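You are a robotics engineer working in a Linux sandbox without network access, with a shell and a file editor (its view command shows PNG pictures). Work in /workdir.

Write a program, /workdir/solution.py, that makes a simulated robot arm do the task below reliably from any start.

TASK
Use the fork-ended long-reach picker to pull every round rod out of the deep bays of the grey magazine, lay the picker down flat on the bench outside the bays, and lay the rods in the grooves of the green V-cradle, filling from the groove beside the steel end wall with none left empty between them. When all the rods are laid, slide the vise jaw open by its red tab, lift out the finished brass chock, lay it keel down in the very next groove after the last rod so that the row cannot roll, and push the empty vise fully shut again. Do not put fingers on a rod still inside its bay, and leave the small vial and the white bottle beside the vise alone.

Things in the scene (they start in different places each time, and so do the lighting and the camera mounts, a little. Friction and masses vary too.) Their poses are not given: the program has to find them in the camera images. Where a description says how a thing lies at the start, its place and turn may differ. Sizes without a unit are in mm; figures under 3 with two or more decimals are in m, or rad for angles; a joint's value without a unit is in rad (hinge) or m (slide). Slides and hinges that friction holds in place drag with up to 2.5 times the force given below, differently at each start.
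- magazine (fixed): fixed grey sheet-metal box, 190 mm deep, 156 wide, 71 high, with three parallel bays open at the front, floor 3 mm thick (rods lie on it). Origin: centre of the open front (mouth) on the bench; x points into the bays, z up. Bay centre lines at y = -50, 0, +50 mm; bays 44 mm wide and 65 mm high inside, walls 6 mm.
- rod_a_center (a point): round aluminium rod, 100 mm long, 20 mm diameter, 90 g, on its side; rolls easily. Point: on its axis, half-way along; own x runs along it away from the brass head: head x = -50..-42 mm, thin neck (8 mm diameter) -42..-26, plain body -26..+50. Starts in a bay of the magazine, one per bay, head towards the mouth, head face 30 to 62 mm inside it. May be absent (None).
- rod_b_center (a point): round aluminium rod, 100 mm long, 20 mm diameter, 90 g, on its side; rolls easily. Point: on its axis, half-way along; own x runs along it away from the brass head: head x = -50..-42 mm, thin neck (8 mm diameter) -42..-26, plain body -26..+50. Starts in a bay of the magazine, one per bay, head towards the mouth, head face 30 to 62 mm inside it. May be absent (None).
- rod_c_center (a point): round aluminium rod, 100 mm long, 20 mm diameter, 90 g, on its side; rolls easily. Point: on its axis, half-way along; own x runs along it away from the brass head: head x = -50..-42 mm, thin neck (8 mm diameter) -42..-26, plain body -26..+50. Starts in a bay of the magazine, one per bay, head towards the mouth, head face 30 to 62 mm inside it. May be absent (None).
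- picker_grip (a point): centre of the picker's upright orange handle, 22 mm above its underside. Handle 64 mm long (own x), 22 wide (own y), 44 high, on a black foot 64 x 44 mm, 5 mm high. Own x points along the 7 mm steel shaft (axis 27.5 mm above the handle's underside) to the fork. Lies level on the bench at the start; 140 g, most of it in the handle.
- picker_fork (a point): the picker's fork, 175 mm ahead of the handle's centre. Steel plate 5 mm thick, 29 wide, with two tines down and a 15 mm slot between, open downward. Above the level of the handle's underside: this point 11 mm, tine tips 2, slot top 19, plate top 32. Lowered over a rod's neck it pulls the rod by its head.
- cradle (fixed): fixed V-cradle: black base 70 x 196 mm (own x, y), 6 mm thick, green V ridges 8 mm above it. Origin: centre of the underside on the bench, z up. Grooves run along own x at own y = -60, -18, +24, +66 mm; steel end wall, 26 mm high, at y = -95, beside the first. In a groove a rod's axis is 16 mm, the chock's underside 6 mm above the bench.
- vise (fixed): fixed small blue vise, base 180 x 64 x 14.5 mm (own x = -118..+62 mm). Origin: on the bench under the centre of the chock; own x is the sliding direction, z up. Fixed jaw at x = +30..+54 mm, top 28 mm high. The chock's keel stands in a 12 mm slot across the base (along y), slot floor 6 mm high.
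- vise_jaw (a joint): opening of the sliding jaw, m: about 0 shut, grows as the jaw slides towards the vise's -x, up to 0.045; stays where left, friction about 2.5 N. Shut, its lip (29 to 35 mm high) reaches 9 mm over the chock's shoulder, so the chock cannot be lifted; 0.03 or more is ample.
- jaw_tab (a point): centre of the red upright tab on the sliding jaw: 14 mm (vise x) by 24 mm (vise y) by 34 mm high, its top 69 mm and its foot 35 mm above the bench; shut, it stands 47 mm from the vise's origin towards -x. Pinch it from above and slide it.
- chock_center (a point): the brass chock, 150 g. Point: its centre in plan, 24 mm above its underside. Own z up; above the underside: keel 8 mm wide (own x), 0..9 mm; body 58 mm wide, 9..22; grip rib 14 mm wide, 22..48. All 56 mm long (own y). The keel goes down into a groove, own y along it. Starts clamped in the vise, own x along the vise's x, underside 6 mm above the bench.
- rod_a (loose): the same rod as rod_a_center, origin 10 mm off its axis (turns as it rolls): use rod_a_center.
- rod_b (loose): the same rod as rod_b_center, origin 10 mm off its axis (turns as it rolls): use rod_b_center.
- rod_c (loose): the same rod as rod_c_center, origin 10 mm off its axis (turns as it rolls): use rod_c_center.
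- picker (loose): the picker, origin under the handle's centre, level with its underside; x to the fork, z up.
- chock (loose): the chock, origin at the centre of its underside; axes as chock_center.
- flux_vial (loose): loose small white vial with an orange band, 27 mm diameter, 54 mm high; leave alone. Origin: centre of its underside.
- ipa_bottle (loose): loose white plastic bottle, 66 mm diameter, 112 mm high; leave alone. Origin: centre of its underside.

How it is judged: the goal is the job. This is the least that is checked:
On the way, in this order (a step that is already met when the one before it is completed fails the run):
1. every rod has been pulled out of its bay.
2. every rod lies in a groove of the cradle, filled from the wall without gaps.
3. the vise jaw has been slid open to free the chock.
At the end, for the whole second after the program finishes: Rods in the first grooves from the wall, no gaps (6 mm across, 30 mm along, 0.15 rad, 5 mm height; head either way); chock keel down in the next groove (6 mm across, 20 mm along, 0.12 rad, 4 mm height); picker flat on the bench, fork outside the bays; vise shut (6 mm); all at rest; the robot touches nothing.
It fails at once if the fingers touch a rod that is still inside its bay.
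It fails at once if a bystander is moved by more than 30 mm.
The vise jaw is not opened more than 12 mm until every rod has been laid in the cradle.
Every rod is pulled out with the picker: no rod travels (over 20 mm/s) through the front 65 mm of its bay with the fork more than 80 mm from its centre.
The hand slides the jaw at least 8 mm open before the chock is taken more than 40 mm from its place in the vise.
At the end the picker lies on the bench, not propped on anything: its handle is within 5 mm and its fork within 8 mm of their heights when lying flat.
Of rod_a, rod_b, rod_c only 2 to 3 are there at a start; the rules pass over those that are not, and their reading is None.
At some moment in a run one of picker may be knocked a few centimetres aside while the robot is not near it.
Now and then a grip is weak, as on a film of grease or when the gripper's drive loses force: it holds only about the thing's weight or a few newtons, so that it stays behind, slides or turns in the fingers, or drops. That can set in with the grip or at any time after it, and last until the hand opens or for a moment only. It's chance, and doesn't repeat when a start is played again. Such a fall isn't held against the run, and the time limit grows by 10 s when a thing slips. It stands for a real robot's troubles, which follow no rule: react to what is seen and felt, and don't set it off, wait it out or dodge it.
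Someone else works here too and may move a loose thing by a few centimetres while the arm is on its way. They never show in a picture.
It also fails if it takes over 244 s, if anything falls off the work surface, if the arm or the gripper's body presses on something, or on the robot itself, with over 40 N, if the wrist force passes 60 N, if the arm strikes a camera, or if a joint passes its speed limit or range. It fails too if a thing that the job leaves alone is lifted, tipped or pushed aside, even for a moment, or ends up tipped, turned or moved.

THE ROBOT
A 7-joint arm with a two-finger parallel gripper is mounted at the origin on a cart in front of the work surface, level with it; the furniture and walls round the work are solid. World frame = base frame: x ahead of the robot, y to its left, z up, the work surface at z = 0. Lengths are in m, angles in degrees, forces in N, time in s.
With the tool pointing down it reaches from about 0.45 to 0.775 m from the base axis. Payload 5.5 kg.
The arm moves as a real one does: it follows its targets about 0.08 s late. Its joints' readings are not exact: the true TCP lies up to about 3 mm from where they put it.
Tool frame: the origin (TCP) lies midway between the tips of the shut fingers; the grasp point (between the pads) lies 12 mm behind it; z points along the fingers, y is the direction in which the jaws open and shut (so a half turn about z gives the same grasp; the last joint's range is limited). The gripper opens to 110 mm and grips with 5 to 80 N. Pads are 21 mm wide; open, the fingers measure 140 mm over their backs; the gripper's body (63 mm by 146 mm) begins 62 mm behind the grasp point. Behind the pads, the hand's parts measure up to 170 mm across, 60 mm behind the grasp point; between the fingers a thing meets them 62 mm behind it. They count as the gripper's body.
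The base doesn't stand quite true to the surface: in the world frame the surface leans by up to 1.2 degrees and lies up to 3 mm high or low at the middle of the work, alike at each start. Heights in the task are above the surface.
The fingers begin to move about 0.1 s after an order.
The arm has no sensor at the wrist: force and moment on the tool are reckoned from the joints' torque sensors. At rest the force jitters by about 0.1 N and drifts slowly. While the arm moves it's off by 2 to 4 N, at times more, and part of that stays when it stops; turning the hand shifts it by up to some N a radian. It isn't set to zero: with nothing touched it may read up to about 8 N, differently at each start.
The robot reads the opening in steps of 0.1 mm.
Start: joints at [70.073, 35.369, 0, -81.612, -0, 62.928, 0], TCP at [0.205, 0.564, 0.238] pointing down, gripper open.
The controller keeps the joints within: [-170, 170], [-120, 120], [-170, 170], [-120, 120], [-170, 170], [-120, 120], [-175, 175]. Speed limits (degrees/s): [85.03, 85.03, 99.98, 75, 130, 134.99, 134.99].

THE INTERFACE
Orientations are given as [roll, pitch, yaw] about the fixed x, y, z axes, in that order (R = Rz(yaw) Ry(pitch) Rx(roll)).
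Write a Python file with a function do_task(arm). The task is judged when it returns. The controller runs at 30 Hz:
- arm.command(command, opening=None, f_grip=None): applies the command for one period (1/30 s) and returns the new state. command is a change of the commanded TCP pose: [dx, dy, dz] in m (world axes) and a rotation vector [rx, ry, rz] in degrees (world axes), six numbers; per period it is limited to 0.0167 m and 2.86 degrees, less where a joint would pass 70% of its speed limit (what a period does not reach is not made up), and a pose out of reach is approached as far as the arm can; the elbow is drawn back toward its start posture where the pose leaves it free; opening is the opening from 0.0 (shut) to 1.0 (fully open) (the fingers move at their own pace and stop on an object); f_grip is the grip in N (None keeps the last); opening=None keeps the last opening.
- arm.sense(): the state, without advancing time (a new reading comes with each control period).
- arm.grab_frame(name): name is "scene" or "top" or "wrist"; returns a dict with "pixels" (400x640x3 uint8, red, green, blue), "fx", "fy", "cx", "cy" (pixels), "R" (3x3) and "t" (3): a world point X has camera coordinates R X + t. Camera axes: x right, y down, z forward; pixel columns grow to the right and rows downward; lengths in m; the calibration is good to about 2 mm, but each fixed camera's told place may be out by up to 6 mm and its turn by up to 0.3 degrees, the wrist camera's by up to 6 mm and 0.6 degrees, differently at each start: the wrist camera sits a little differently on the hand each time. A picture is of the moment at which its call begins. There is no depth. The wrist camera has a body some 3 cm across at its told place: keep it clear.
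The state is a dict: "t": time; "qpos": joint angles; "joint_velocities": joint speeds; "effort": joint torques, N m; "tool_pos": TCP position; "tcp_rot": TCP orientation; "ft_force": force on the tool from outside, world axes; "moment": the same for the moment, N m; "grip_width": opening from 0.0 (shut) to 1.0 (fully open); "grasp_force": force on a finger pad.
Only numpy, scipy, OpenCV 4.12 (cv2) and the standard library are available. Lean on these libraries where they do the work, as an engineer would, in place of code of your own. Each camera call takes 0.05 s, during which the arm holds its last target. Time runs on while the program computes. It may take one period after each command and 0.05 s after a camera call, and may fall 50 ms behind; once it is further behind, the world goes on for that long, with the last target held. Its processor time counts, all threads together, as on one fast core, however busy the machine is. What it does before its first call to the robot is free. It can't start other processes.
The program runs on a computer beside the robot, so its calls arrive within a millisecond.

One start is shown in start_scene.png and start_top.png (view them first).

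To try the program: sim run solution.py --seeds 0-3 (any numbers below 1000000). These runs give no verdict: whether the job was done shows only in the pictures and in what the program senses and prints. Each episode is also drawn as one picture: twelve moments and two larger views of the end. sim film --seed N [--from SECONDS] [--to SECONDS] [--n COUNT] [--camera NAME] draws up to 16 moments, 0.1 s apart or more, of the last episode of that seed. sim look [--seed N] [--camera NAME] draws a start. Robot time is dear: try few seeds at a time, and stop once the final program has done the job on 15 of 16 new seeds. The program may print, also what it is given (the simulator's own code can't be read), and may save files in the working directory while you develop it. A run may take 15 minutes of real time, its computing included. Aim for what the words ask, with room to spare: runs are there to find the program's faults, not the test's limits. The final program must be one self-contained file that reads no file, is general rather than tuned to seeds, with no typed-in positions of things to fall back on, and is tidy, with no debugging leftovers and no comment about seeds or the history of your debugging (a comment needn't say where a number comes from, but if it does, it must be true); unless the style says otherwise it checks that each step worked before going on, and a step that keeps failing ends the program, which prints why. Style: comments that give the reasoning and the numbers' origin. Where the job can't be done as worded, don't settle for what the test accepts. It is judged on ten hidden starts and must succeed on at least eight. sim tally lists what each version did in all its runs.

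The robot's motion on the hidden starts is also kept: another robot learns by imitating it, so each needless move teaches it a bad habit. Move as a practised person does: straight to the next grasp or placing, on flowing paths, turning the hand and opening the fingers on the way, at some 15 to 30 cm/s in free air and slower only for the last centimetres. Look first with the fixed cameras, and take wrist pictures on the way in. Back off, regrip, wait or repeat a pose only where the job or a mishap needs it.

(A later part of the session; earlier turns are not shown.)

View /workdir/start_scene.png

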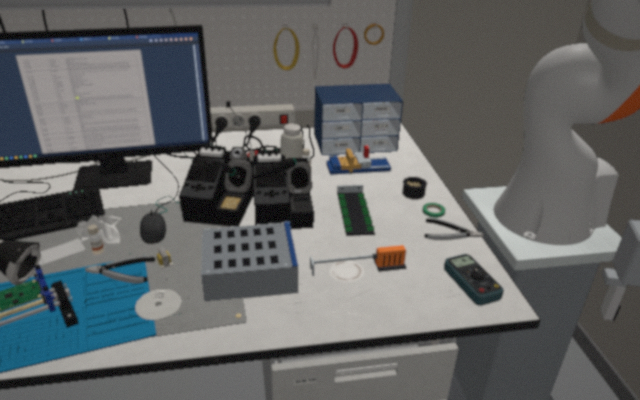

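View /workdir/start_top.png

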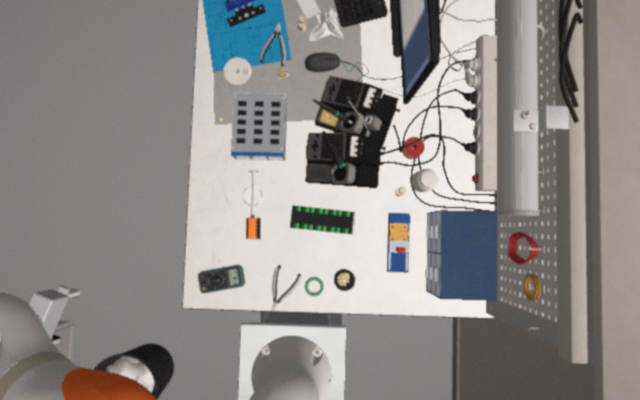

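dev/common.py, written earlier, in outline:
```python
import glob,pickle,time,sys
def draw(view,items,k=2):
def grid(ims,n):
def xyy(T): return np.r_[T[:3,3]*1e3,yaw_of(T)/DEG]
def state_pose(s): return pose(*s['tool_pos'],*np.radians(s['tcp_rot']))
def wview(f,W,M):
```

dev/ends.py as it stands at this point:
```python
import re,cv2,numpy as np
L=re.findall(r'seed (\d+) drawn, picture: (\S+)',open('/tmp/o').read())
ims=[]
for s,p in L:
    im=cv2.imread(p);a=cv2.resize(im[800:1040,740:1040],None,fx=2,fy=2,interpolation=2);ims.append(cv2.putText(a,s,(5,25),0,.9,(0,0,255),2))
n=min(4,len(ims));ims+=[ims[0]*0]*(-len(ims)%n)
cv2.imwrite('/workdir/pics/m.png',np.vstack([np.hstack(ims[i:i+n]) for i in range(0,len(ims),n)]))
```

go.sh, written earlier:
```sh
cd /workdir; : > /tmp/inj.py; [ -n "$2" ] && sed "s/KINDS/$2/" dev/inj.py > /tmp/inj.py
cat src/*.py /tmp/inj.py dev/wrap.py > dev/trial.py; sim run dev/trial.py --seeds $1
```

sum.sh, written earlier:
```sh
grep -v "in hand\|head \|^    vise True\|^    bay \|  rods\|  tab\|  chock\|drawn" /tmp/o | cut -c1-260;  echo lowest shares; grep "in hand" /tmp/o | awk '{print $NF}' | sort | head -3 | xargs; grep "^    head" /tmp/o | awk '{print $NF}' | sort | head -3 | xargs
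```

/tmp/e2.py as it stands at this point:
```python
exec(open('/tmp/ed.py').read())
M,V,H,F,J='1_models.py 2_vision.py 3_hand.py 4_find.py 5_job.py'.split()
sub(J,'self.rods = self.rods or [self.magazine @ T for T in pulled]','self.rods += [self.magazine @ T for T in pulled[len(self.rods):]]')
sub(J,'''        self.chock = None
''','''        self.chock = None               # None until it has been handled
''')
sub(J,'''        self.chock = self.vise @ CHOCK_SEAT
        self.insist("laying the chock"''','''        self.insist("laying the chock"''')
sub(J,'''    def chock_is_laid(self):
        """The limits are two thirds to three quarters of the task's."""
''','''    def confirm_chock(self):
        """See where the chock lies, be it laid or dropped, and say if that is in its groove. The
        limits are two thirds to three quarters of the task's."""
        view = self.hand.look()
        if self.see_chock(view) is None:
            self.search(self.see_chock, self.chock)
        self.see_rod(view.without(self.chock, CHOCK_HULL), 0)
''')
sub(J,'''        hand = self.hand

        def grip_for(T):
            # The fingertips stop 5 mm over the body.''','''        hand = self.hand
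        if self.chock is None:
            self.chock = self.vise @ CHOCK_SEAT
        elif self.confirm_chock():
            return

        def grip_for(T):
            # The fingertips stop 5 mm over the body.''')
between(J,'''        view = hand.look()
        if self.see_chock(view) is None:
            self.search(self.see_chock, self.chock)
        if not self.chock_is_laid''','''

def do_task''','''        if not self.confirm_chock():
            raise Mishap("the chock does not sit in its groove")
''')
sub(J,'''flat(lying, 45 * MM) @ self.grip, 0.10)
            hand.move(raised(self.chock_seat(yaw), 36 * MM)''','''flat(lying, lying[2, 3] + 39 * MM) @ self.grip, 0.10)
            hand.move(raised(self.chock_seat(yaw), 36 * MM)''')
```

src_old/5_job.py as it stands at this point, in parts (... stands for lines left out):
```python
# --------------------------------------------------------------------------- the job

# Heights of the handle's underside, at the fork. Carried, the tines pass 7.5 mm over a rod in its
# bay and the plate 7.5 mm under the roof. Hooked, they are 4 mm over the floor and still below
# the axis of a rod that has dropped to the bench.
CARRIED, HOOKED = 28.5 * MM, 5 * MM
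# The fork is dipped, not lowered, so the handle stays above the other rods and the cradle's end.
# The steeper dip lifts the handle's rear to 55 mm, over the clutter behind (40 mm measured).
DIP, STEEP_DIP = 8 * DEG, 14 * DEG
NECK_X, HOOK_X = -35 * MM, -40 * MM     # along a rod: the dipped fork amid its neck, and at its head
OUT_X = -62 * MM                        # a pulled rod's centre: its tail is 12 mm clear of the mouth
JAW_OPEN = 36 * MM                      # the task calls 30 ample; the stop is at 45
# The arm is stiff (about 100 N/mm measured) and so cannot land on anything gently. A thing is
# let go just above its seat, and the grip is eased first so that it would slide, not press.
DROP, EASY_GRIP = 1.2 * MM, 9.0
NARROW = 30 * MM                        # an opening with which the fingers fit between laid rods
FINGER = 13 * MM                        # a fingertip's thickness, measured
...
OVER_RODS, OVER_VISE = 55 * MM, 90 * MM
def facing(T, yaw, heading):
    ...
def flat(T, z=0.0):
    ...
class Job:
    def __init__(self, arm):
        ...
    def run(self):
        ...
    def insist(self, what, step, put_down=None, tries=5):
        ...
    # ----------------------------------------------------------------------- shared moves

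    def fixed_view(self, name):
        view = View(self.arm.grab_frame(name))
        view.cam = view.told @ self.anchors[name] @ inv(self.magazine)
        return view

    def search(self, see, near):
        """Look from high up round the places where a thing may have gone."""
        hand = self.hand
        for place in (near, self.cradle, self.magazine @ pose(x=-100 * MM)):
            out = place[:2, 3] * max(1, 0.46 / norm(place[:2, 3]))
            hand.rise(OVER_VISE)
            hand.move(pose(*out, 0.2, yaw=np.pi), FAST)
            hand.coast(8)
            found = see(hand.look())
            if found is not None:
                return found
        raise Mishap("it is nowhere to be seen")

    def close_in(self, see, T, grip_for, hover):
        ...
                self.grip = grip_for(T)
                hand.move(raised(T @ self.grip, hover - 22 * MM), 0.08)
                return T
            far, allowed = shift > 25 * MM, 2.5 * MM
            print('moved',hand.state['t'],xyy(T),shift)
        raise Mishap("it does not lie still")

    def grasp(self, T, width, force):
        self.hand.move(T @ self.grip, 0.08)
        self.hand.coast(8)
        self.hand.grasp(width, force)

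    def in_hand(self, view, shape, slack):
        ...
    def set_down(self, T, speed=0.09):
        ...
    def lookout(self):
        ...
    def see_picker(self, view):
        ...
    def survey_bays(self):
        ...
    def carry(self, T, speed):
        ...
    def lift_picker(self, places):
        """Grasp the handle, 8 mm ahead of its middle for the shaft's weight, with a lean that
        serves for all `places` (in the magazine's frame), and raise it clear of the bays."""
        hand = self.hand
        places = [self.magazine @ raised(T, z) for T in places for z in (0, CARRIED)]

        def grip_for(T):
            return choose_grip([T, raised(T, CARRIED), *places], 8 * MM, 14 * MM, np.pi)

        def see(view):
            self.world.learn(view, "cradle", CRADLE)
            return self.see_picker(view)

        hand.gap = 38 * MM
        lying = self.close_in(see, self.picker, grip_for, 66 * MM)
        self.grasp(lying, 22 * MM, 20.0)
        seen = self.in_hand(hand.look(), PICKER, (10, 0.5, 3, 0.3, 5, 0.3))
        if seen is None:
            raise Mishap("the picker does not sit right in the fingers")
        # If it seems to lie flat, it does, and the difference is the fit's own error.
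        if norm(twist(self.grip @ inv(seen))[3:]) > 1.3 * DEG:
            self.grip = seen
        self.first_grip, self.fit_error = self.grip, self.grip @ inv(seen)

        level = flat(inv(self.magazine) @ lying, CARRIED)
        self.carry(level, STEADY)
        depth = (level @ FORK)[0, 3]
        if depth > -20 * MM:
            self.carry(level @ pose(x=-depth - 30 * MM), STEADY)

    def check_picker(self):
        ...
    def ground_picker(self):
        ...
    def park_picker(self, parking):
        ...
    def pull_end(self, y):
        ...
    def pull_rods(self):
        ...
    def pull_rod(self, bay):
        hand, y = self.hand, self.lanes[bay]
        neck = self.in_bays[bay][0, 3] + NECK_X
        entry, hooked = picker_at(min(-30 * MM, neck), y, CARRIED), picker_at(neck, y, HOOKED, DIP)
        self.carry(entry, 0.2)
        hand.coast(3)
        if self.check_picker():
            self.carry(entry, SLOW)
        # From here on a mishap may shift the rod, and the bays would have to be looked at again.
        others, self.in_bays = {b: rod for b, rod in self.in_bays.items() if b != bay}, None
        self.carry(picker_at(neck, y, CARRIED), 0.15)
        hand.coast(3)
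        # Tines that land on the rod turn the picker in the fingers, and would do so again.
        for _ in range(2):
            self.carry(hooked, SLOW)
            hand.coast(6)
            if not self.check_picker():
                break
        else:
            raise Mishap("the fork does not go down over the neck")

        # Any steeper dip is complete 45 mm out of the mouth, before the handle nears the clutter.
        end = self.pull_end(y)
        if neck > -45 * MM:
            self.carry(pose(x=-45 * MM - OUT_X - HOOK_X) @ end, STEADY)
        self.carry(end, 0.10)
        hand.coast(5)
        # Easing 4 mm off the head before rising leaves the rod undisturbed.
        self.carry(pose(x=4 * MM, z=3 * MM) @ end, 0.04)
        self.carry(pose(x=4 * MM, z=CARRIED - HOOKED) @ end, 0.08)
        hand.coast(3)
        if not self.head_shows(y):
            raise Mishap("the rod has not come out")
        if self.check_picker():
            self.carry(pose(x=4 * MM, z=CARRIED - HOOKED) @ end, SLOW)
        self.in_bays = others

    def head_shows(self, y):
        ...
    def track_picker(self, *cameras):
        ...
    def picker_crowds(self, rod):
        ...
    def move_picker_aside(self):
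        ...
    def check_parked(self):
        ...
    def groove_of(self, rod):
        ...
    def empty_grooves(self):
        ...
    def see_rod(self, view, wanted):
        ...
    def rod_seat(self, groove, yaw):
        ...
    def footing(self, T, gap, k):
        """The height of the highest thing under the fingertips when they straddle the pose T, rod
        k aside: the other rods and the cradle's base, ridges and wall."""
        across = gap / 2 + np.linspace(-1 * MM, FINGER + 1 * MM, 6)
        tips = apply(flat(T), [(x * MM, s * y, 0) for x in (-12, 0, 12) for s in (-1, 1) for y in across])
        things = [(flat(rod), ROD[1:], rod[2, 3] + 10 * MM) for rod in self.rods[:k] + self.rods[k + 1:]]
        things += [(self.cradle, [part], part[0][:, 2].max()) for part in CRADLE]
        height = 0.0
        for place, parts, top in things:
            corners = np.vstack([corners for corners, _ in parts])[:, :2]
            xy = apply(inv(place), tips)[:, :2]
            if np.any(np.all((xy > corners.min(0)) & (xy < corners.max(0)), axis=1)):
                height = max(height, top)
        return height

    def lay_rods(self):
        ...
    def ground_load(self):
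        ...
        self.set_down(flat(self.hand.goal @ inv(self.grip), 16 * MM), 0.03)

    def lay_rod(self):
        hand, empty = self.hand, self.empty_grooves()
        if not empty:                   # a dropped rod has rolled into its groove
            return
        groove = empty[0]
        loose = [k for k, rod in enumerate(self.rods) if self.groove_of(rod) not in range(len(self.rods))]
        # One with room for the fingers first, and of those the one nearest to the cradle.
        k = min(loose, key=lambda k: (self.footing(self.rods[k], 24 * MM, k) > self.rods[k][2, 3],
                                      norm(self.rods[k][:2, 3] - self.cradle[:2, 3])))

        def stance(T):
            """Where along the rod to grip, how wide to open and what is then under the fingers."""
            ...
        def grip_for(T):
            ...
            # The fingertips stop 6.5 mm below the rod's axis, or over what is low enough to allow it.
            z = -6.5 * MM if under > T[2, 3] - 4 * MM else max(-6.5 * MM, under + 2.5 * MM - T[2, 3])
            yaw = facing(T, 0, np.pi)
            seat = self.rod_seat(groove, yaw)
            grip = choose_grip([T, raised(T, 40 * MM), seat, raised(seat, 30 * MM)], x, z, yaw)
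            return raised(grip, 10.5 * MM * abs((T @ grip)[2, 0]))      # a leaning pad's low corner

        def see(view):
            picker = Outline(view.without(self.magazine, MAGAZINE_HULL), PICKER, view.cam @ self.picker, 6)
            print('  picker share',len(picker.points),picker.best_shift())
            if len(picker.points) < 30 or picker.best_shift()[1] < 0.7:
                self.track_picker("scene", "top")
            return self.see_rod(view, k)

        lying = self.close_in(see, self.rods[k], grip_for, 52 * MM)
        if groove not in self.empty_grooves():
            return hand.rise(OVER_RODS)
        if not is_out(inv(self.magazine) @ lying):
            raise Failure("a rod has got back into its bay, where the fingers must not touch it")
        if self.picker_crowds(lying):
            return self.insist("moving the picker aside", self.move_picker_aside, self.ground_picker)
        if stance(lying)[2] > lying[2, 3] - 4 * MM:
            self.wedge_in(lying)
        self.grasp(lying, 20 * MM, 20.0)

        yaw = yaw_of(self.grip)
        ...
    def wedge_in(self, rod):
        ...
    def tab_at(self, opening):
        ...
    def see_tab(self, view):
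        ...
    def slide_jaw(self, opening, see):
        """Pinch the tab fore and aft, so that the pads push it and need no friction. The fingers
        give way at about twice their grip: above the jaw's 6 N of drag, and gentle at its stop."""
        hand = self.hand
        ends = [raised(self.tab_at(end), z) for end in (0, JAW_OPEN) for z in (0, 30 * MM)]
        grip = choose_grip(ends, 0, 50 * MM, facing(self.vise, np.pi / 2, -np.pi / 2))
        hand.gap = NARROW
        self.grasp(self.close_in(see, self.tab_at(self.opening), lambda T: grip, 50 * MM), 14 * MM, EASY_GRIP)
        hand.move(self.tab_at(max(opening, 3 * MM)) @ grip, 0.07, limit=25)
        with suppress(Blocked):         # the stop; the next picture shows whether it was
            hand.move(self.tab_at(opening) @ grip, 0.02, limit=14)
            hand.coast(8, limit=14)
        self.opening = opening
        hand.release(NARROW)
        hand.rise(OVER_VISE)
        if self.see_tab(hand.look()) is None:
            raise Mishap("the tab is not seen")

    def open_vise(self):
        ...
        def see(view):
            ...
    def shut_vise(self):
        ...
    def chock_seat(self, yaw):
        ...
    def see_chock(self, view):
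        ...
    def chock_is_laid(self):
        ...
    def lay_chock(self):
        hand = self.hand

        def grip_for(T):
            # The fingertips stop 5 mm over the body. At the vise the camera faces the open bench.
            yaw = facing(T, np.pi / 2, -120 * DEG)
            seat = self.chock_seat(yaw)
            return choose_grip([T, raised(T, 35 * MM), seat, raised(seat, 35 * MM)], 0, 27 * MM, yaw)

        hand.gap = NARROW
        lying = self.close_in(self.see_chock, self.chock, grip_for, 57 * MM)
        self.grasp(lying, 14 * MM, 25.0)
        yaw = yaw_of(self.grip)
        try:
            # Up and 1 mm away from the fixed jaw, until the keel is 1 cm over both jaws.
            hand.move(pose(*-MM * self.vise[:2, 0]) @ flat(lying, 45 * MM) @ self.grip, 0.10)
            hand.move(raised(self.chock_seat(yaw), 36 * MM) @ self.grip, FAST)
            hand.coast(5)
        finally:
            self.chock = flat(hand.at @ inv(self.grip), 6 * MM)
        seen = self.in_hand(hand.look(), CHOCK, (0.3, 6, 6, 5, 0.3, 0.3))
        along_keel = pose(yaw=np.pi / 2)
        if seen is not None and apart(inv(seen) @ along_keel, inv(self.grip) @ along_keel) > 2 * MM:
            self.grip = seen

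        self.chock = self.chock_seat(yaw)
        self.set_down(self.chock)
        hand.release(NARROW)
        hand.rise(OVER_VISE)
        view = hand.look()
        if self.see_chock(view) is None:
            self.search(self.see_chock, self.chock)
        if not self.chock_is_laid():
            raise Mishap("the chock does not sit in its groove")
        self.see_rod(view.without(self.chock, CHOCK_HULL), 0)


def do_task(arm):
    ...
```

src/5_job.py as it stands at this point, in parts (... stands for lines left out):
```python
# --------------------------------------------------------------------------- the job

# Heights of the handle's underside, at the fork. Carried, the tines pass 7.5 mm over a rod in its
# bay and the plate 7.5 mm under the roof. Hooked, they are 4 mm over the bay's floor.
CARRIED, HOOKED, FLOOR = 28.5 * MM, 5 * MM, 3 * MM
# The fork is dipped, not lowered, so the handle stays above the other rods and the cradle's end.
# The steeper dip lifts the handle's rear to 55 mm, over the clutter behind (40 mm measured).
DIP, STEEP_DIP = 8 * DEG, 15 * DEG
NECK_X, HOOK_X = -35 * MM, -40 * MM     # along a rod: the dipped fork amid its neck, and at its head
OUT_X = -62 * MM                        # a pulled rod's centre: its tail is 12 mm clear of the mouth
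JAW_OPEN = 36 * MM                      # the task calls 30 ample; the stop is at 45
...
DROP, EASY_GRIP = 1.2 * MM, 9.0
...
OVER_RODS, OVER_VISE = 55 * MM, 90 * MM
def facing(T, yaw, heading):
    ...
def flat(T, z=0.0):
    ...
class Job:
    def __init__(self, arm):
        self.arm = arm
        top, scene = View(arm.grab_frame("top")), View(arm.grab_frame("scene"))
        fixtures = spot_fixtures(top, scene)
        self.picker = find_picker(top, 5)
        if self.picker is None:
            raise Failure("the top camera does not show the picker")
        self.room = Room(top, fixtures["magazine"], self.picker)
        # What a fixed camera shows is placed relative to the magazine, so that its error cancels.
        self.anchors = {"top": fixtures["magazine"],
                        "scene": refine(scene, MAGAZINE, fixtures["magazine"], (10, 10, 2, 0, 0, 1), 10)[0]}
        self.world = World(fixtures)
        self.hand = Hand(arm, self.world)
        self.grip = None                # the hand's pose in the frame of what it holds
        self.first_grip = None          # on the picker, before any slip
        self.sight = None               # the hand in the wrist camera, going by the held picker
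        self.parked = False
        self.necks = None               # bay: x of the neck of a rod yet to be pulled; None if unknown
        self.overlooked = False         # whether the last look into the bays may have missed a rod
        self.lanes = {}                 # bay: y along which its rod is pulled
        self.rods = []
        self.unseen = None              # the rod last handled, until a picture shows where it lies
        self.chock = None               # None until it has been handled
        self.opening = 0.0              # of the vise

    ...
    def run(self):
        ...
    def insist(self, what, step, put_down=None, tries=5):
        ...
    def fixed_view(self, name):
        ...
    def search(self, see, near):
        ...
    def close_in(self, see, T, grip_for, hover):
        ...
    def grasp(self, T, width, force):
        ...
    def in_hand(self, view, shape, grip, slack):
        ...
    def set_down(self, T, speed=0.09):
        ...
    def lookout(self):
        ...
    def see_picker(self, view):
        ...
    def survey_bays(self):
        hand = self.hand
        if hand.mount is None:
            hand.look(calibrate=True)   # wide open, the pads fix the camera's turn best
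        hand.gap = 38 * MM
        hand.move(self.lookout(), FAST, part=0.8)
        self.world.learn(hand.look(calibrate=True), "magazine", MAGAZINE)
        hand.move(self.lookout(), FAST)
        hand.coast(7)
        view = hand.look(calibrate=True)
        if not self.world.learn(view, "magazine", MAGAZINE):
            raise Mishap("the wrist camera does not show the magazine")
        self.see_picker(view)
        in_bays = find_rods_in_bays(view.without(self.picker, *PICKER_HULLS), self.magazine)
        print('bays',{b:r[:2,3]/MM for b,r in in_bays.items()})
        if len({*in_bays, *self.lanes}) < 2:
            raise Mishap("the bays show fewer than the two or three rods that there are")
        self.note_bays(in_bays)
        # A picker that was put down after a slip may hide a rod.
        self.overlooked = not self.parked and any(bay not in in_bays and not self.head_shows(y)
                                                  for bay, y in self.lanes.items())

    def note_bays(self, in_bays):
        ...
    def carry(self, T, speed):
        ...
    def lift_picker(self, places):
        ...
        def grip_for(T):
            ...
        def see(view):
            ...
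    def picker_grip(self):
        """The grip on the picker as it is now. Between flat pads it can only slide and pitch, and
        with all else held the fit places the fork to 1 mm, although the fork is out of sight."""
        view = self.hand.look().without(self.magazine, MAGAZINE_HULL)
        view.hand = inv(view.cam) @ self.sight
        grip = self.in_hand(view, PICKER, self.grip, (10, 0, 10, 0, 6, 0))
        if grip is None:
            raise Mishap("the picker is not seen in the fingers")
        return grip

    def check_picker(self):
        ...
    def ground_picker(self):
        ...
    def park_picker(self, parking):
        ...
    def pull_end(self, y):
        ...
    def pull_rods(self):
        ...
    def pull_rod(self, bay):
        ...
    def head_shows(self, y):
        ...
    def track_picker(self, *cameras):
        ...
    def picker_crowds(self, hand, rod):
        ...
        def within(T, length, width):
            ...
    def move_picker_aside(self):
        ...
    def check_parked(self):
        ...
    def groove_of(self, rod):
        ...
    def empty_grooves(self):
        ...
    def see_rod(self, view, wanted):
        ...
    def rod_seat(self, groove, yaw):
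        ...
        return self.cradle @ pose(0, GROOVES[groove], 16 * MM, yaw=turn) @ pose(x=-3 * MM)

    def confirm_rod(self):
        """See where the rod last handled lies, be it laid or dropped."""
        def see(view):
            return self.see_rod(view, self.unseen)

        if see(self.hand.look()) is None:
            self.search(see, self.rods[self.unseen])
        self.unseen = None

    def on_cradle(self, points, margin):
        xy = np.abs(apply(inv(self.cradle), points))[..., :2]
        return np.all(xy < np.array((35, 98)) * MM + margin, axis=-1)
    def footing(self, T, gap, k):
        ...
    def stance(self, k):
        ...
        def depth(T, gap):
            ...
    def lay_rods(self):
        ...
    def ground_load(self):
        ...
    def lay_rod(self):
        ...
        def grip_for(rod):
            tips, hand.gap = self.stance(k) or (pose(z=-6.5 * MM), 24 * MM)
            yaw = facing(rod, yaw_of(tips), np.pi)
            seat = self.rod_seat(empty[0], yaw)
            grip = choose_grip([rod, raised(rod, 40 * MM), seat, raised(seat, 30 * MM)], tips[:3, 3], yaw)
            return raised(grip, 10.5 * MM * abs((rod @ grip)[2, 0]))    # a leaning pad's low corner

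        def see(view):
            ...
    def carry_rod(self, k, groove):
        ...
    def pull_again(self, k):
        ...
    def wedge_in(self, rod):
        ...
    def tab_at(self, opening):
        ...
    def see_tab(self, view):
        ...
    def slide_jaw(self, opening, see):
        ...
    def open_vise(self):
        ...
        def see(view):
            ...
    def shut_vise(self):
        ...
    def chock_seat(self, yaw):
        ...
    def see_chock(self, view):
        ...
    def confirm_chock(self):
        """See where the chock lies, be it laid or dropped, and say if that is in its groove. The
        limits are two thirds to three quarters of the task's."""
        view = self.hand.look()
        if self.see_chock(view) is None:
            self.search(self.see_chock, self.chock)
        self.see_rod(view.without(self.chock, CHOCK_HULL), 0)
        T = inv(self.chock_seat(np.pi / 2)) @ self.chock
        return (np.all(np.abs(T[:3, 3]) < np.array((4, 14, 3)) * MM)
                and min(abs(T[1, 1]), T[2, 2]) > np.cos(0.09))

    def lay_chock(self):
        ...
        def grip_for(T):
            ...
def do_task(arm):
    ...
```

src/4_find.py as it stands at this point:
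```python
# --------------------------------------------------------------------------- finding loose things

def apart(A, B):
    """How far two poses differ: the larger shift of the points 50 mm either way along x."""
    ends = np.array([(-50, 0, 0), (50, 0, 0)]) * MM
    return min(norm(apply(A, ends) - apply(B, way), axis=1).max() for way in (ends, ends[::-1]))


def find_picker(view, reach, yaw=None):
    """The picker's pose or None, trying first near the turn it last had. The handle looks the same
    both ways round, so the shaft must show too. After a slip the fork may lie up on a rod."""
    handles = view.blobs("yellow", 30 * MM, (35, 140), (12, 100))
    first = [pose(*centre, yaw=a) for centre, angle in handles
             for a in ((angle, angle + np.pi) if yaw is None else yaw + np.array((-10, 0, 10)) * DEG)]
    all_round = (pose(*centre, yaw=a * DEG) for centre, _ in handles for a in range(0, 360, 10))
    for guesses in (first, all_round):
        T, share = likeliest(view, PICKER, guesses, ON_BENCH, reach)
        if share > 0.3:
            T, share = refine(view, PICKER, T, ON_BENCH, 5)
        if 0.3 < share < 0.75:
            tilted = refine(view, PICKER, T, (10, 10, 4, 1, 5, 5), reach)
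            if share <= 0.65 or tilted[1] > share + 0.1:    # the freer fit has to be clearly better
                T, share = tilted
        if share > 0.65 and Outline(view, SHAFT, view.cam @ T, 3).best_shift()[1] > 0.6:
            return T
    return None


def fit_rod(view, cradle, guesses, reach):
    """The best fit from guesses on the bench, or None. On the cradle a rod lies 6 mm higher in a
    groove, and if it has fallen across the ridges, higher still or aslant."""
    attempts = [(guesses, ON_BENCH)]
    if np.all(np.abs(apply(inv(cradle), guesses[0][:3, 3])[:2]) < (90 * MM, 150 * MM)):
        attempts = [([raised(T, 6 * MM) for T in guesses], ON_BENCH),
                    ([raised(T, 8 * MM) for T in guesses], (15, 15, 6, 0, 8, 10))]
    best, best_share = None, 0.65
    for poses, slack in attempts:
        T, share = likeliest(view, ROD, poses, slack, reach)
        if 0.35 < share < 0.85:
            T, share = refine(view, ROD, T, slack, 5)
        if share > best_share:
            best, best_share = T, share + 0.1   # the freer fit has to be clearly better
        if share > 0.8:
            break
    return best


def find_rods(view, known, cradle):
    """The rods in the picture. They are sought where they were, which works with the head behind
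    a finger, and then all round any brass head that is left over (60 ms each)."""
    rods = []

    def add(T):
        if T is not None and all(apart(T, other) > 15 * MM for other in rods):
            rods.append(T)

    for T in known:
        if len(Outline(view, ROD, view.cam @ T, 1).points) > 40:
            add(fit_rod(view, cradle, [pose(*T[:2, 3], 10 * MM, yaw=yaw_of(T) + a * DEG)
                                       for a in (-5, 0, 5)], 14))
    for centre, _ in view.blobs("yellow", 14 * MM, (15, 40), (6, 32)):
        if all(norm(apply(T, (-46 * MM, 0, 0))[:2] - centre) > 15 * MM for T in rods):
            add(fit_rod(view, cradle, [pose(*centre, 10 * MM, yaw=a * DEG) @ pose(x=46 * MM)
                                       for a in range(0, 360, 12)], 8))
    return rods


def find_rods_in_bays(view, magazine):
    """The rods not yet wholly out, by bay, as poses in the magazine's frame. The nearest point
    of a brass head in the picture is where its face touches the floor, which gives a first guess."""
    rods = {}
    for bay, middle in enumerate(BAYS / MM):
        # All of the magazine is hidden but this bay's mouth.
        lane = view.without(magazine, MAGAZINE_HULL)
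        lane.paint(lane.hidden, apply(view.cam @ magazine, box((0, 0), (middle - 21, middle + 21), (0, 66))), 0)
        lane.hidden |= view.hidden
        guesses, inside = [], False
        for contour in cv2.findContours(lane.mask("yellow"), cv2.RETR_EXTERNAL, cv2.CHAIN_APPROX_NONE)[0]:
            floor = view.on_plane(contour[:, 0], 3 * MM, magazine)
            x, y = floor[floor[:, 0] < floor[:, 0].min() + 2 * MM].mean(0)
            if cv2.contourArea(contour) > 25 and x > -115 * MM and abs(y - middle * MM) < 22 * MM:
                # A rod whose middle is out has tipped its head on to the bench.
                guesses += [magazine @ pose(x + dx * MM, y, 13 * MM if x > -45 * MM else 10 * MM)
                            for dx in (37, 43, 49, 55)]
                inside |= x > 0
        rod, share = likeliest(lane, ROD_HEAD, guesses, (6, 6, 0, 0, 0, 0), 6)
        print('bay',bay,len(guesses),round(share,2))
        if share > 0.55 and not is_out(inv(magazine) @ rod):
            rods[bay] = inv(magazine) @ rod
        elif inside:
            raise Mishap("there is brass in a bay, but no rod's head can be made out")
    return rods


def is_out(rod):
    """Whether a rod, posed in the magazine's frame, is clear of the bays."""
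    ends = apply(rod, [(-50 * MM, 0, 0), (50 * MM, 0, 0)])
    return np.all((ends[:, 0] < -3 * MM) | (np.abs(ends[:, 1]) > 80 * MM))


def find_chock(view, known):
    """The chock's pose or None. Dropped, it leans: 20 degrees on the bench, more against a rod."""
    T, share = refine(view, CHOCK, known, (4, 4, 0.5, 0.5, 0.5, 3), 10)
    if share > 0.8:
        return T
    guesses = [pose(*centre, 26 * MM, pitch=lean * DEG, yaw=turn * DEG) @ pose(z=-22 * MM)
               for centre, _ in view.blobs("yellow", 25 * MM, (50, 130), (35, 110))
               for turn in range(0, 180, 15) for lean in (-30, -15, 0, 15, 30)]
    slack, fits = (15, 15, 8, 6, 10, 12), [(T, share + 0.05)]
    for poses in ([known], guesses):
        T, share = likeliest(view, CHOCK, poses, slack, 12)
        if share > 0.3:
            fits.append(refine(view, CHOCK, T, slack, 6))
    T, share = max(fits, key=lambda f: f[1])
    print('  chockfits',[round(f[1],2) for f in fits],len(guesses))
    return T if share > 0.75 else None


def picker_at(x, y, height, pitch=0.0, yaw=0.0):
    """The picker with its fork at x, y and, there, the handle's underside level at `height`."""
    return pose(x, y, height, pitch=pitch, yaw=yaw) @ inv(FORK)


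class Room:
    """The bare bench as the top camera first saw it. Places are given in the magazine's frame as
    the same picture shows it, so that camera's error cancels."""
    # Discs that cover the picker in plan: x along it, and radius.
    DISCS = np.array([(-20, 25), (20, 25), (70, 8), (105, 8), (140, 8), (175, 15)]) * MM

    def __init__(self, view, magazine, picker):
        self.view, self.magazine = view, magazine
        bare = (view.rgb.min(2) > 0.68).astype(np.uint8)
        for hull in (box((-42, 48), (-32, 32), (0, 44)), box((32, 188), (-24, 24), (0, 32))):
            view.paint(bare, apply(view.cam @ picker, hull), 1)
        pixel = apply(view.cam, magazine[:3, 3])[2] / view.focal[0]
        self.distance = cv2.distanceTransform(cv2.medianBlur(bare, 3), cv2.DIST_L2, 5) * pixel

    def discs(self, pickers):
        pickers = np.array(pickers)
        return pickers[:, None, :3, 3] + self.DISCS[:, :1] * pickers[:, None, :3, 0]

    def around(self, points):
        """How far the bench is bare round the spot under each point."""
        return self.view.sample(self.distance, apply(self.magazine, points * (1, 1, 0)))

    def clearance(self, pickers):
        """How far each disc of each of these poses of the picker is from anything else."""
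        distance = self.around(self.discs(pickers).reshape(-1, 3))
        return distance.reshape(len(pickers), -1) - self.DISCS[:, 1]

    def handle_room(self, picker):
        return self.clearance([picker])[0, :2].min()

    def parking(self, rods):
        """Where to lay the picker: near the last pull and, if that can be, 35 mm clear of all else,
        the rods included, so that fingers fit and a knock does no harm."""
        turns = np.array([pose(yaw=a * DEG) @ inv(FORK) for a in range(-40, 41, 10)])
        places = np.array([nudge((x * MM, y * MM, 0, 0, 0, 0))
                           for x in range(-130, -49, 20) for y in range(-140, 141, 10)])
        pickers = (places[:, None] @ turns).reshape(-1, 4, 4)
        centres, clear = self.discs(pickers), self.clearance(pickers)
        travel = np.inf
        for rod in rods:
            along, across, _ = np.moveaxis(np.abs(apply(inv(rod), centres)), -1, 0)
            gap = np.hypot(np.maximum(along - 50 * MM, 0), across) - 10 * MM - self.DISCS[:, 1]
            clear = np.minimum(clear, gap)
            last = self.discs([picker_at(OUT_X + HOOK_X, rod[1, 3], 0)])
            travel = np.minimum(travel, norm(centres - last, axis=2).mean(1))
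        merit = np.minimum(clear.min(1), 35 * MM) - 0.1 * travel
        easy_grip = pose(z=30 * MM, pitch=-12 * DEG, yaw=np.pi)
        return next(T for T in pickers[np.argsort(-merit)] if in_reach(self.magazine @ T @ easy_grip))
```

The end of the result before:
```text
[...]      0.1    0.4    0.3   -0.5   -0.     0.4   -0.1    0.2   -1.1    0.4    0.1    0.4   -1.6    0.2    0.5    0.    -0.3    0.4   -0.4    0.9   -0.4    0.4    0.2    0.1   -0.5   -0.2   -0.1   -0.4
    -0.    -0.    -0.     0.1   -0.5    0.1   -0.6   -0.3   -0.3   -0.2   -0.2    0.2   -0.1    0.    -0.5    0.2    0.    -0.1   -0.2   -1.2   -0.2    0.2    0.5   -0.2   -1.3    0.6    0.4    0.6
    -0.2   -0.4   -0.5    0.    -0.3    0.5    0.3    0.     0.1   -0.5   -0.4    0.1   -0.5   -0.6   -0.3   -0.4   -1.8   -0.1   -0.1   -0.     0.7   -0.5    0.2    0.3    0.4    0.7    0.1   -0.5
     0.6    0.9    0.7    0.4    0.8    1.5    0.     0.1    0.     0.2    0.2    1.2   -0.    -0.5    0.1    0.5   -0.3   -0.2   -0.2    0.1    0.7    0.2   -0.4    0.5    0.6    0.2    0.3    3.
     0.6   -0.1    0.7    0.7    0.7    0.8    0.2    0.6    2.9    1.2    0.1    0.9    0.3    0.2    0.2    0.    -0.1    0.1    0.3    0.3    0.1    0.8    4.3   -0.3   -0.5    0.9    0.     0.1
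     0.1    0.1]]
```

```bash
cd /workdir/dev; awk '/^seed 11:/,0' /tmp/o | grep "  rods"| cut -c1-150; cat > r.py <<'E'
from common import *
fr,log=pickle.load(open('/workdir/data/j11.pkl','rb'))
W,M=replay(fr)
ims=[]
for f in fr:
    if f['name']=='wrist' and 29<f['state']['t']<33.5:
        v=wview(f,W,M).without(W.fixture('magazine'),MAGAZINE_HULL);print(f['state']['t'])
        known=[W.fixture('magazine')@pose(-.062,y,.01) for y in (-.0455,0,.049)]
        for T in known:
            T2,sh=likeliest(v,ROD,[T@pose(yaw=a*DEG) for a in (-5,0,5)],ON_BENCH,14)
            print('  ',xyy(inv(W.fixture('magazine'))@T2),sh,len(Outline(v,ROD,v.cam@T,1).points))
        ims.append(draw(v,[(ROD,v.cam@T) for T in find_rods(v,known,W.fixture('cradle'))],1))
cv2.imwrite('../pics/m.png',grid(ims,3))
E
python3 r.py
```

View /workdir/pics/m.png

```text
      rods 25.1 0 set() [-57.7 -45.6   9.9   0.2] [-57.3   2.1   9.9   0.3] [-57.4  49.3   9.9   0.1]
      rods 29.4 0 {1, 2} [ -2.7 -57.9  16.1   0.1] [-55.3   2.4   9.9   0.3] [-55.3  49.5   9.9   0. ]
      rods 31.0 1 {0, 1, 2} [ -2.7 -57.9  16.1   0.1] [-55.3   2.4   9.9   0.3] [-55.3  49.5   9.9   0. ]
      rods 32.3 1 set() [ -3.4 -61.   16.1   0.3] [-59.5   1.9   9.9   0.3] [-59.3  49.4   9.9   0.1]
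      rods 33.3 1 {0} [ -3.4 -61.   16.1   0.3] [-59.2   2.    9.9   0.5] [-59.3  49.8   9.9  -0.1]
      rods 37.8 1 {2} [ -2.8 -58.7  16.1  -0.1] [ -4.3 -15.9  16.1   0.3] [-59.3  49.8   9.9  -0.1]
      rods 39.4 2 {0, 1} [ -2.8 -58.7  16.1  -0.1] [ -4.3 -15.9  16.1   0.3] [-58.6  50.3   9.9   0.1]
      rods 43.9 2 set() [ -2.8 -59.1  16.1   0.2] [ -4.2 -16.3  16.1  -0.2] [-4.7 26.1 16.1  0.1]
      rods 50.9 0 {2} [ -2.2 -58.9  16.    0.1] [ -3.6 -16.5  16.   -0.2] [-5.3 25.4 16.   0. ]
      rods 55.8 0 set() [ -3.3 -60.   16.    0.1] [ -4.7 -17.1  16.    0.1] [-5.1 25.4 16.  -0.2]
29.4417
   [-62.  -45.5  10.   -5. ] 0.0 0
   [-62.   0.  10.  -5.] 0.0 0
   [-62.  49.  10.  -5.] 0.0 0
30.9583
   [-65.16 -53.29  10.     7.2 ] 0.05454545454545454 82
   [-58.3    3.53  10.     0.03] 0.5135135135135135 114
   [-62.    50.75  10.    -0.05] 0.4305555555555556 71
32.2917
   [-62.04 -49.11  10.    -3.87] 0.028169014084507043 78
   [-59.19   1.55  10.     0.37] 0.9041095890410958 79
   [-59.13  48.97  10.     0.15] 0.8873239436619719 76
33.3417
   [-69.18 -39.63  10.    -1.27] 0.09375 109
   [-58.89   1.21  10.     0.5 ] 0.8854166666666666 93
   [-62.    48.77  10.    -0.08] 0.9838709677419355 62
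```

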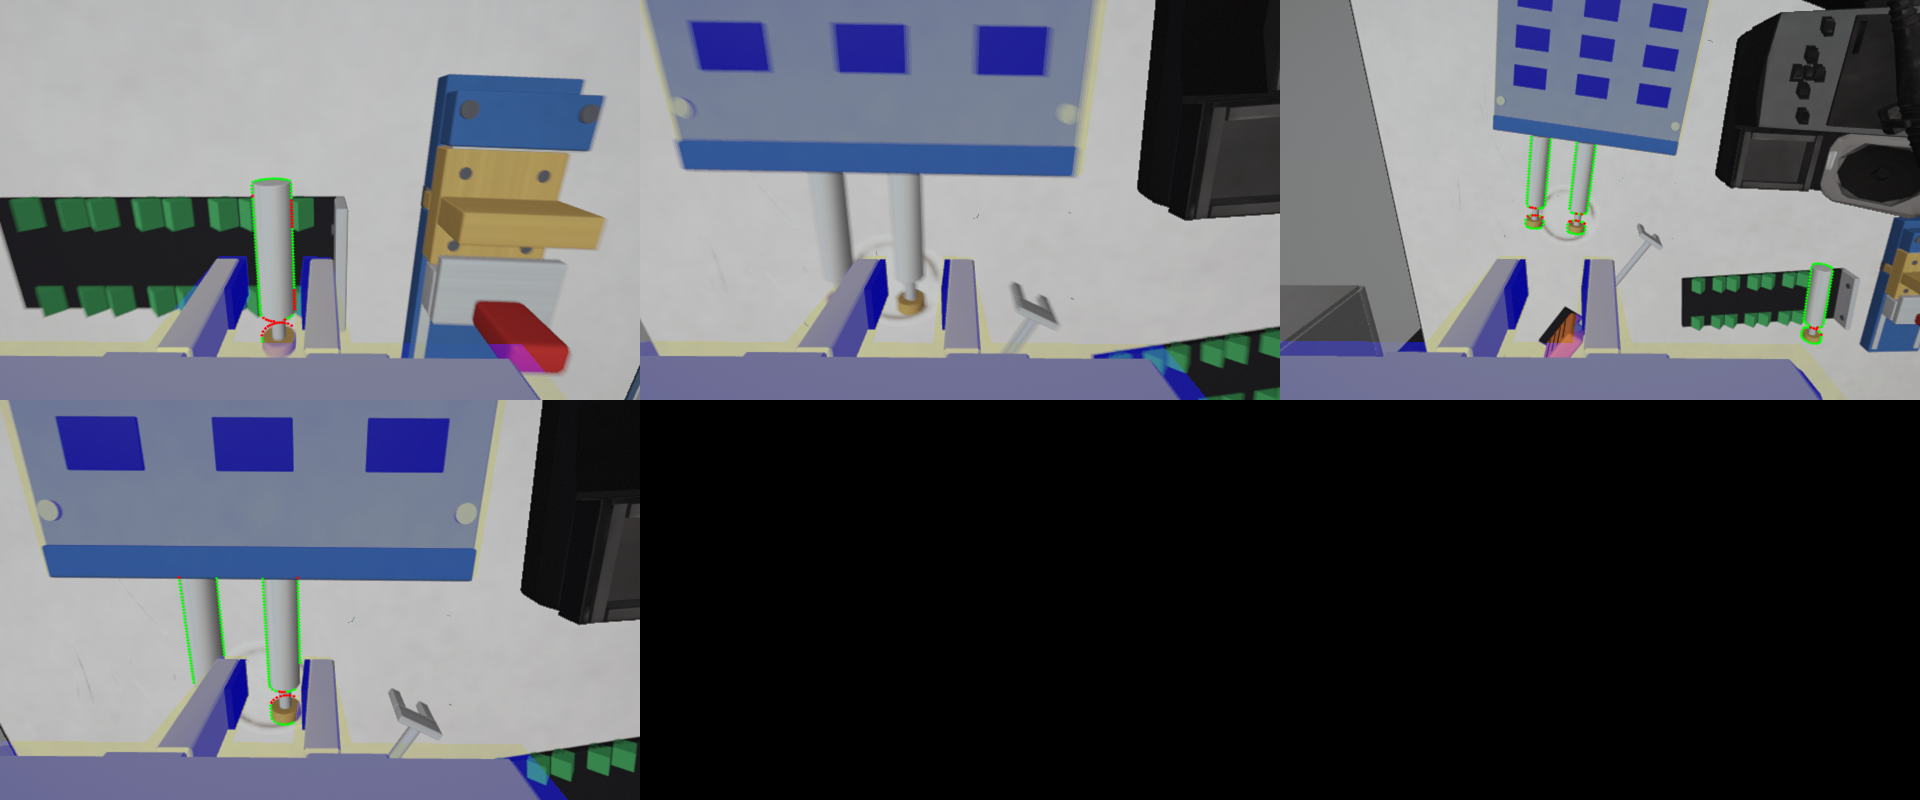

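```bash
cd /workdir; cat > /tmp/e4.py <<'E'
exec(open('/tmp/ed.py').read())
M,V,H,F,J='1_models.py 2_vision.py 3_hand.py 4_find.py 5_job.py'.split()
between(J,'''    def search(self''','''    def grasp(self, T''','''    def look_for(self, see):
        """What `see` finds in a picture taken under way or, as that may be blurred, in a still one."""
        found = see(self.hand.look())
        if found is None:
            self.hand.coast(7)
            found = see(self.hand.look())
        return found

    def search(self, see, near):
        """Look from high up round the places where a thing may have gone."""
        hand = self.hand
        for place in (near, self.cradle, self.magazine @ pose(x=-100 * MM), self.vise):
            out = place[:2, 3] * max(1, 0.46 / norm(place[:2, 3]))
            hand.rise(OVER_VISE)
            hand.move(pose(*out, 0.2, yaw=np.pi), FAST)
            hand.settle()
            found = see(hand.look())
            if found is not None:
                return found
        raise Mishap("it is nowhere to be seen")

    def close_in(self, see, T, grip_for, hover):
        """Come down over a thing believed to be at T, choose the grip and return the thing's pose.
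        The picture is taken on the way down from `hover` above the grip, 0.3 s into it, when the
        sideways motion that would blur it has run out. A thing that is not where it was has been
        moved or is rolling: it is followed until it lies still."""
        hand = self.hand
        far, allowed = True, 12 * MM
        for attempt in range(12):
            grip = grip_for(T)
            if far:
                hand.move(T @ raised(grip, hover), FAST)
            hand.move(T @ raised(grip, hover - 20 * MM), 0.065)
            if attempt:
                hand.coast(6)
            seen = self.look_for(see)
            lost = seen is None
            before, T = T, self.search(see, T) if lost else seen
            if apart(before, T) < allowed and (attempt or not lost):
                self.grip = grip_for(T)
                if lost:
                    hand.move(T @ raised(self.grip, hover), FAST)
                hand.move(T @ raised(self.grip, hover - 28 * MM), 0.08)
                return T
            far, allowed = lost or apart(before, T) > 25 * MM, 2.5 * MM
            print('moved',hand.state['t'],xyy(T),apart(before,T),lost)
        raise Mishap("it does not lie still")

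''')
sub(J,'grip_for, 66 * MM)','grip_for, 72 * MM)')
sub(J,'grip_for, 52 * MM)','grip_for, 58 * MM)')
sub(J,'lambda T: grip, 50 * MM)','lambda T: grip, 56 * MM)')
sub(J,'grip_for, 57 * MM)','grip_for, 63 * MM)')
sub(J,'''        if see(self.hand.look()) is None:
            self.search''','''        if self.look_for(see) is None:
            self.search''')
sub(J,'''        if self.see_tab(hand.look()) is None:''','''        if self.look_for(self.see_tab) is None:''')
sub(J,'''        view = self.hand.look()
        if self.see_chock(view) is None:
            self.search(self.see_chock, self.chock)
        self.see_rod(view.without(self.chock, CHOCK_HULL), 0)
''','''        def see(view):
            T = self.see_chock(view)
            if T is not None:
                self.see_rod(view.without(T, CHOCK_HULL), 0)
            return T

        if self.look_for(see) is None:
            self.search(see, self.chock)
''')
# rods in a bay
sub(J,'''        loose = [k for k, rod''','''        for k, rod in enumerate(self.rods):
            if not is_out(inv(self.magazine) @ rod):
                return self.pull_again(k)
        loose = [k for k, rod''')
sub(J,'''        if not is_out(inv(self.magazine) @ lying):
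            return self.pull_again(k)
''','')
sub(J,'''            return self.see_rod(view, k)

        lying''','''            rod = self.see_rod(view, k)
            if rod is not None and not is_out(inv(self.magazine) @ rod):
                raise Mishap("its tail is still in a bay")
            return rod

        lying''')
sub(J,'''            tips, hand.gap = self.stance(k) or (pose(z=-6.5 * MM), 24 * MM)
''','''            tips, hand.gap = self.stance(k) or (pose(z=-6.5 * MM), 24 * MM)
            if self.footing(rod @ tips, hand.gap, k) > OVER_RODS:
                raise Failure("a rod lies too near the magazine for the fingers")
''')
sub(J,'''k aside: the other rods and the cradle's base, ridges and wall."""''','''k aside: the other rods, the cradle's base, ridges and wall, and the magazine, widened by
        the 6 mm by which a finger thickens upward."""''')
sub(J,'''for part in CRADLE]
''','''for part in CRADLE]
        things += [(self.magazine, [(box((-6, 196), (-84, 84), (0, 0)), None)], 72.5 * MM)]
''')
sub(J,'''        depth = (level @ FORK)[0, 3]
''','''        if self.pulled:                 # a fork that has sagged would sweep the rods about
            hand.coast(6)
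            self.check_picker()
        depth = (level @ FORK)[0, 3]
''')
sub(J,'''not self.parked and any(bay not in in_bays and not self.head_shows(y)
                                                  for bay, y in self.lanes.items())''','''not self.parked and bool(set(self.lanes) - set(in_bays) - self.pulled)''')
sub(J,'''        self.overlooked = False ''','''        self.pulled = set()             # the bays whose rods were seen to come out
        self.overlooked = False ''')
sub(J,'''            raise Mishap("the rod has not come out")
''','''            raise Mishap("the rod has not come out")
        self.pulled.add(bay)
''')
sub(J,'''        # Any steeper dip is complete''','''        self.carry(pose(x=HOOK_X - NECK_X - 2 * MM) @ hooked, SLOW)     # meet the head gently
        # Any steeper dip is complete''')
sub(J,'if neck > -45 * MM:','if neck > -38 * MM:')
sub(J,'CARRIED, HOOKED, FLOOR = 28.5 * MM, 5 * MM','CARRIED, HOOKED, FLOOR = 28.5 * MM, 4 * MM')
sub(J,'Hooked, they are 4 mm over','Hooked, they are 3 mm over')
sub(J,"rear to 55 mm","rear to 54 mm")
sub(F,'''            tilted = refine(view, PICKER, T, (10, 10, 4, 1, 5, 5), reach)
            if share <= 0.65 or tilted[1] > share + 0.1:    # the freer fit has to be clearly better
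                T, share = tilted
''','''            tilted, better = refine(view, PICKER, T, (10, 10, 4, 1, 5, 5), reach)
            if better > share + 0.1 and (tilted @ FORK)[2, 3] > 0:
                T, share = tilted, better
''')
E
python3 /tmp/e4.py; sh dev/go.sh 12-15 "rod" > /tmp/o; cp /tmp/o /tmp/o_inj4; sh dev/sum.sh; python3 dev/ends.py
```

View /workdir/pics/m.png

```text
seed 12: ran (44.09 s, 0.14 s of it while the program computed)
  peaks (forces smoothed over 0.04 s; joint_speed as a share of its limit): {'wrist_N': 8.2, 'joint_speed': 0.61}; upsets: ['picker knocked at 18.9 s']
  printed:
    bays {0: array([ 90.53, -51.42]), 2: array([81.91, 47.8 ])}
    INJECT rod 1.59 19.81
    At 20.2 s, laying a rod: it slipped out of the fingers.
    track scene [-78.26 -73.87   0.01 -32.67] [-110.09 -120.03    0.05  -39.53]
    track top [-80.28 -74.3    0.08 -34.19] [-77.44 -74.5    0.08 -32.8 ]
    track top [-80.15 -74.27   0.08 -34.14] [-80.28 -74.3    0.08 -34.19]
    Done.
    [ 2.42 -0.32 -1.18] [-0.07 -0.38  0.82] 1.606709952671192 [0.56 0.67] [ 0.   -0.04  0.1   0.14  0.38 -0.06  0.49]
    /workdir/data/run_921899.pkl t=42.7
seed 13: ran (57.29 s, 0.07 s of it while the program computed)
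  peaks (forces smoothed over 0.04 s; joint_speed as a share of its limit): {'wrist_N': 10.98, 'joint_speed': 0.61}; upsets: ['picker was moved 32 mm at 1.6 s', 'picker knocked at 49.4 s']
  printed:
    bays {0: array([ 81.69, -44.42]), 1: array([108.63,   3.31]), 2: array([81.78, 49.89])}
    INJECT rod 1.05 29.73
    At 30.0 s, laying a rod: it slipped out of the fingers.
    track scene [-109.84  119.67    0.04   29.92] [-110.47  119.92   -0.02   30.1 ]
    track scene [-109.8   119.6     0.04   29.92] [-110.01  119.58    0.04   29.94]
    track top [-109.8   119.8     0.08   29.19] [-108.86  118.89    0.08   29.74]
    track top [-80.98  62.97   0.08  22.6 ] [-109.8   119.8     0.08   29.19]
    Done.
    [ 2.86  2.04 -2.43] [0.12 0.36 0.1 ] -0.8553691914634288 [0.48 0.58] [ 0.01 -0.07  0.2   0.13  0.1  -0.02  0.06]
    /workdir/data/run_960400.pkl t=55.9
seed 14: ran (65.46 s, 0.29 s of it while the program computed)
  peaks (forces smoothed over 0.04 s; joint_speed as a share of its limit): {'wrist_N': 12.3, 'joint_speed': 0.61}; upsets: ['picker knocked at 22.3 s']
  printed:
    bays {0: array([ 99.97, -49.55]), 1: array([94.29,  0.01]), 2: array([99.73, 53.14])}
    track scene [-94.    68.56   0.04  29.78] [-110.  120.    0.   30.]
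    INJECT rod 0.83 30.23
    At 30.5 s, laying a rod: it slipped out of the fingers.
    vise False
    track top [-109.96  -20.94    0.01  -30.38] [-109.96  -20.62   -0.    -30.11]
    track top [-109.87  -20.79    0.01  -30.3 ] [-109.96  -20.94    0.01  -30.38]
    Done.
    [ 2.4   3.62 -0.17] [-0.   -0.11 -0.04] -1.0011417897273245 [0.58 0.62] [ 0.02 -0.04  0.17  0.17  0.17 -0.09  0.11]
    /workdir/data/run_958808.pkl t=64.1
seed 15: ran (60.02 s, 0.57 s of it while the program computed)
  peaks (forces smoothed over 0.04 s; joint_speed as a share of its limit): {'wrist_N': 9.83, 'joint_speed': 0.6}; upsets: ['picker knocked at 27.5 s']
  printed:
    bays {0: array([ 97.6 , -53.49]), 1: array([93.96,  4.68]), 2: array([96.85, 53.12])}
    INJECT rod 1.56 24.47
    At 24.8 s, laying a rod: it slipped out of the fingers.
    track scene [-126.36 -121.53   -0.03  -38.89] [-130. -120.    0.  -40.]
    track scene [-227.21 -195.6    -0.05  -65.68] [-125.16 -120.65   -0.05  -38.59]
    track scene [-227.22 -195.47   -0.05  -65.65] [-227.21 -195.6    -0.05  -65.68]
    vise False
    track top [-227.96 -193.12   -0.03  -66.34] [-227.12 -195.85   -0.03  -65.77]
    track top [-228.05 -193.12   -0.03  -66.38] [-227.96 -193.12   -0.03  -66.34]
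    Done.
    [-4.22 -0.46 -3.31] [-0.58 -0.19 -0.08] -1.0970617061160801 [0.57 0.45] [ 0.02 -0.06  0.13  0.14  0.23 -0.14  0.24]
    /workdir/data/run_951719.pkl t=58.6
4 run
lowest shares
0.48 0.81 0.91
0.33544374 0.35242236 0.36802298
```

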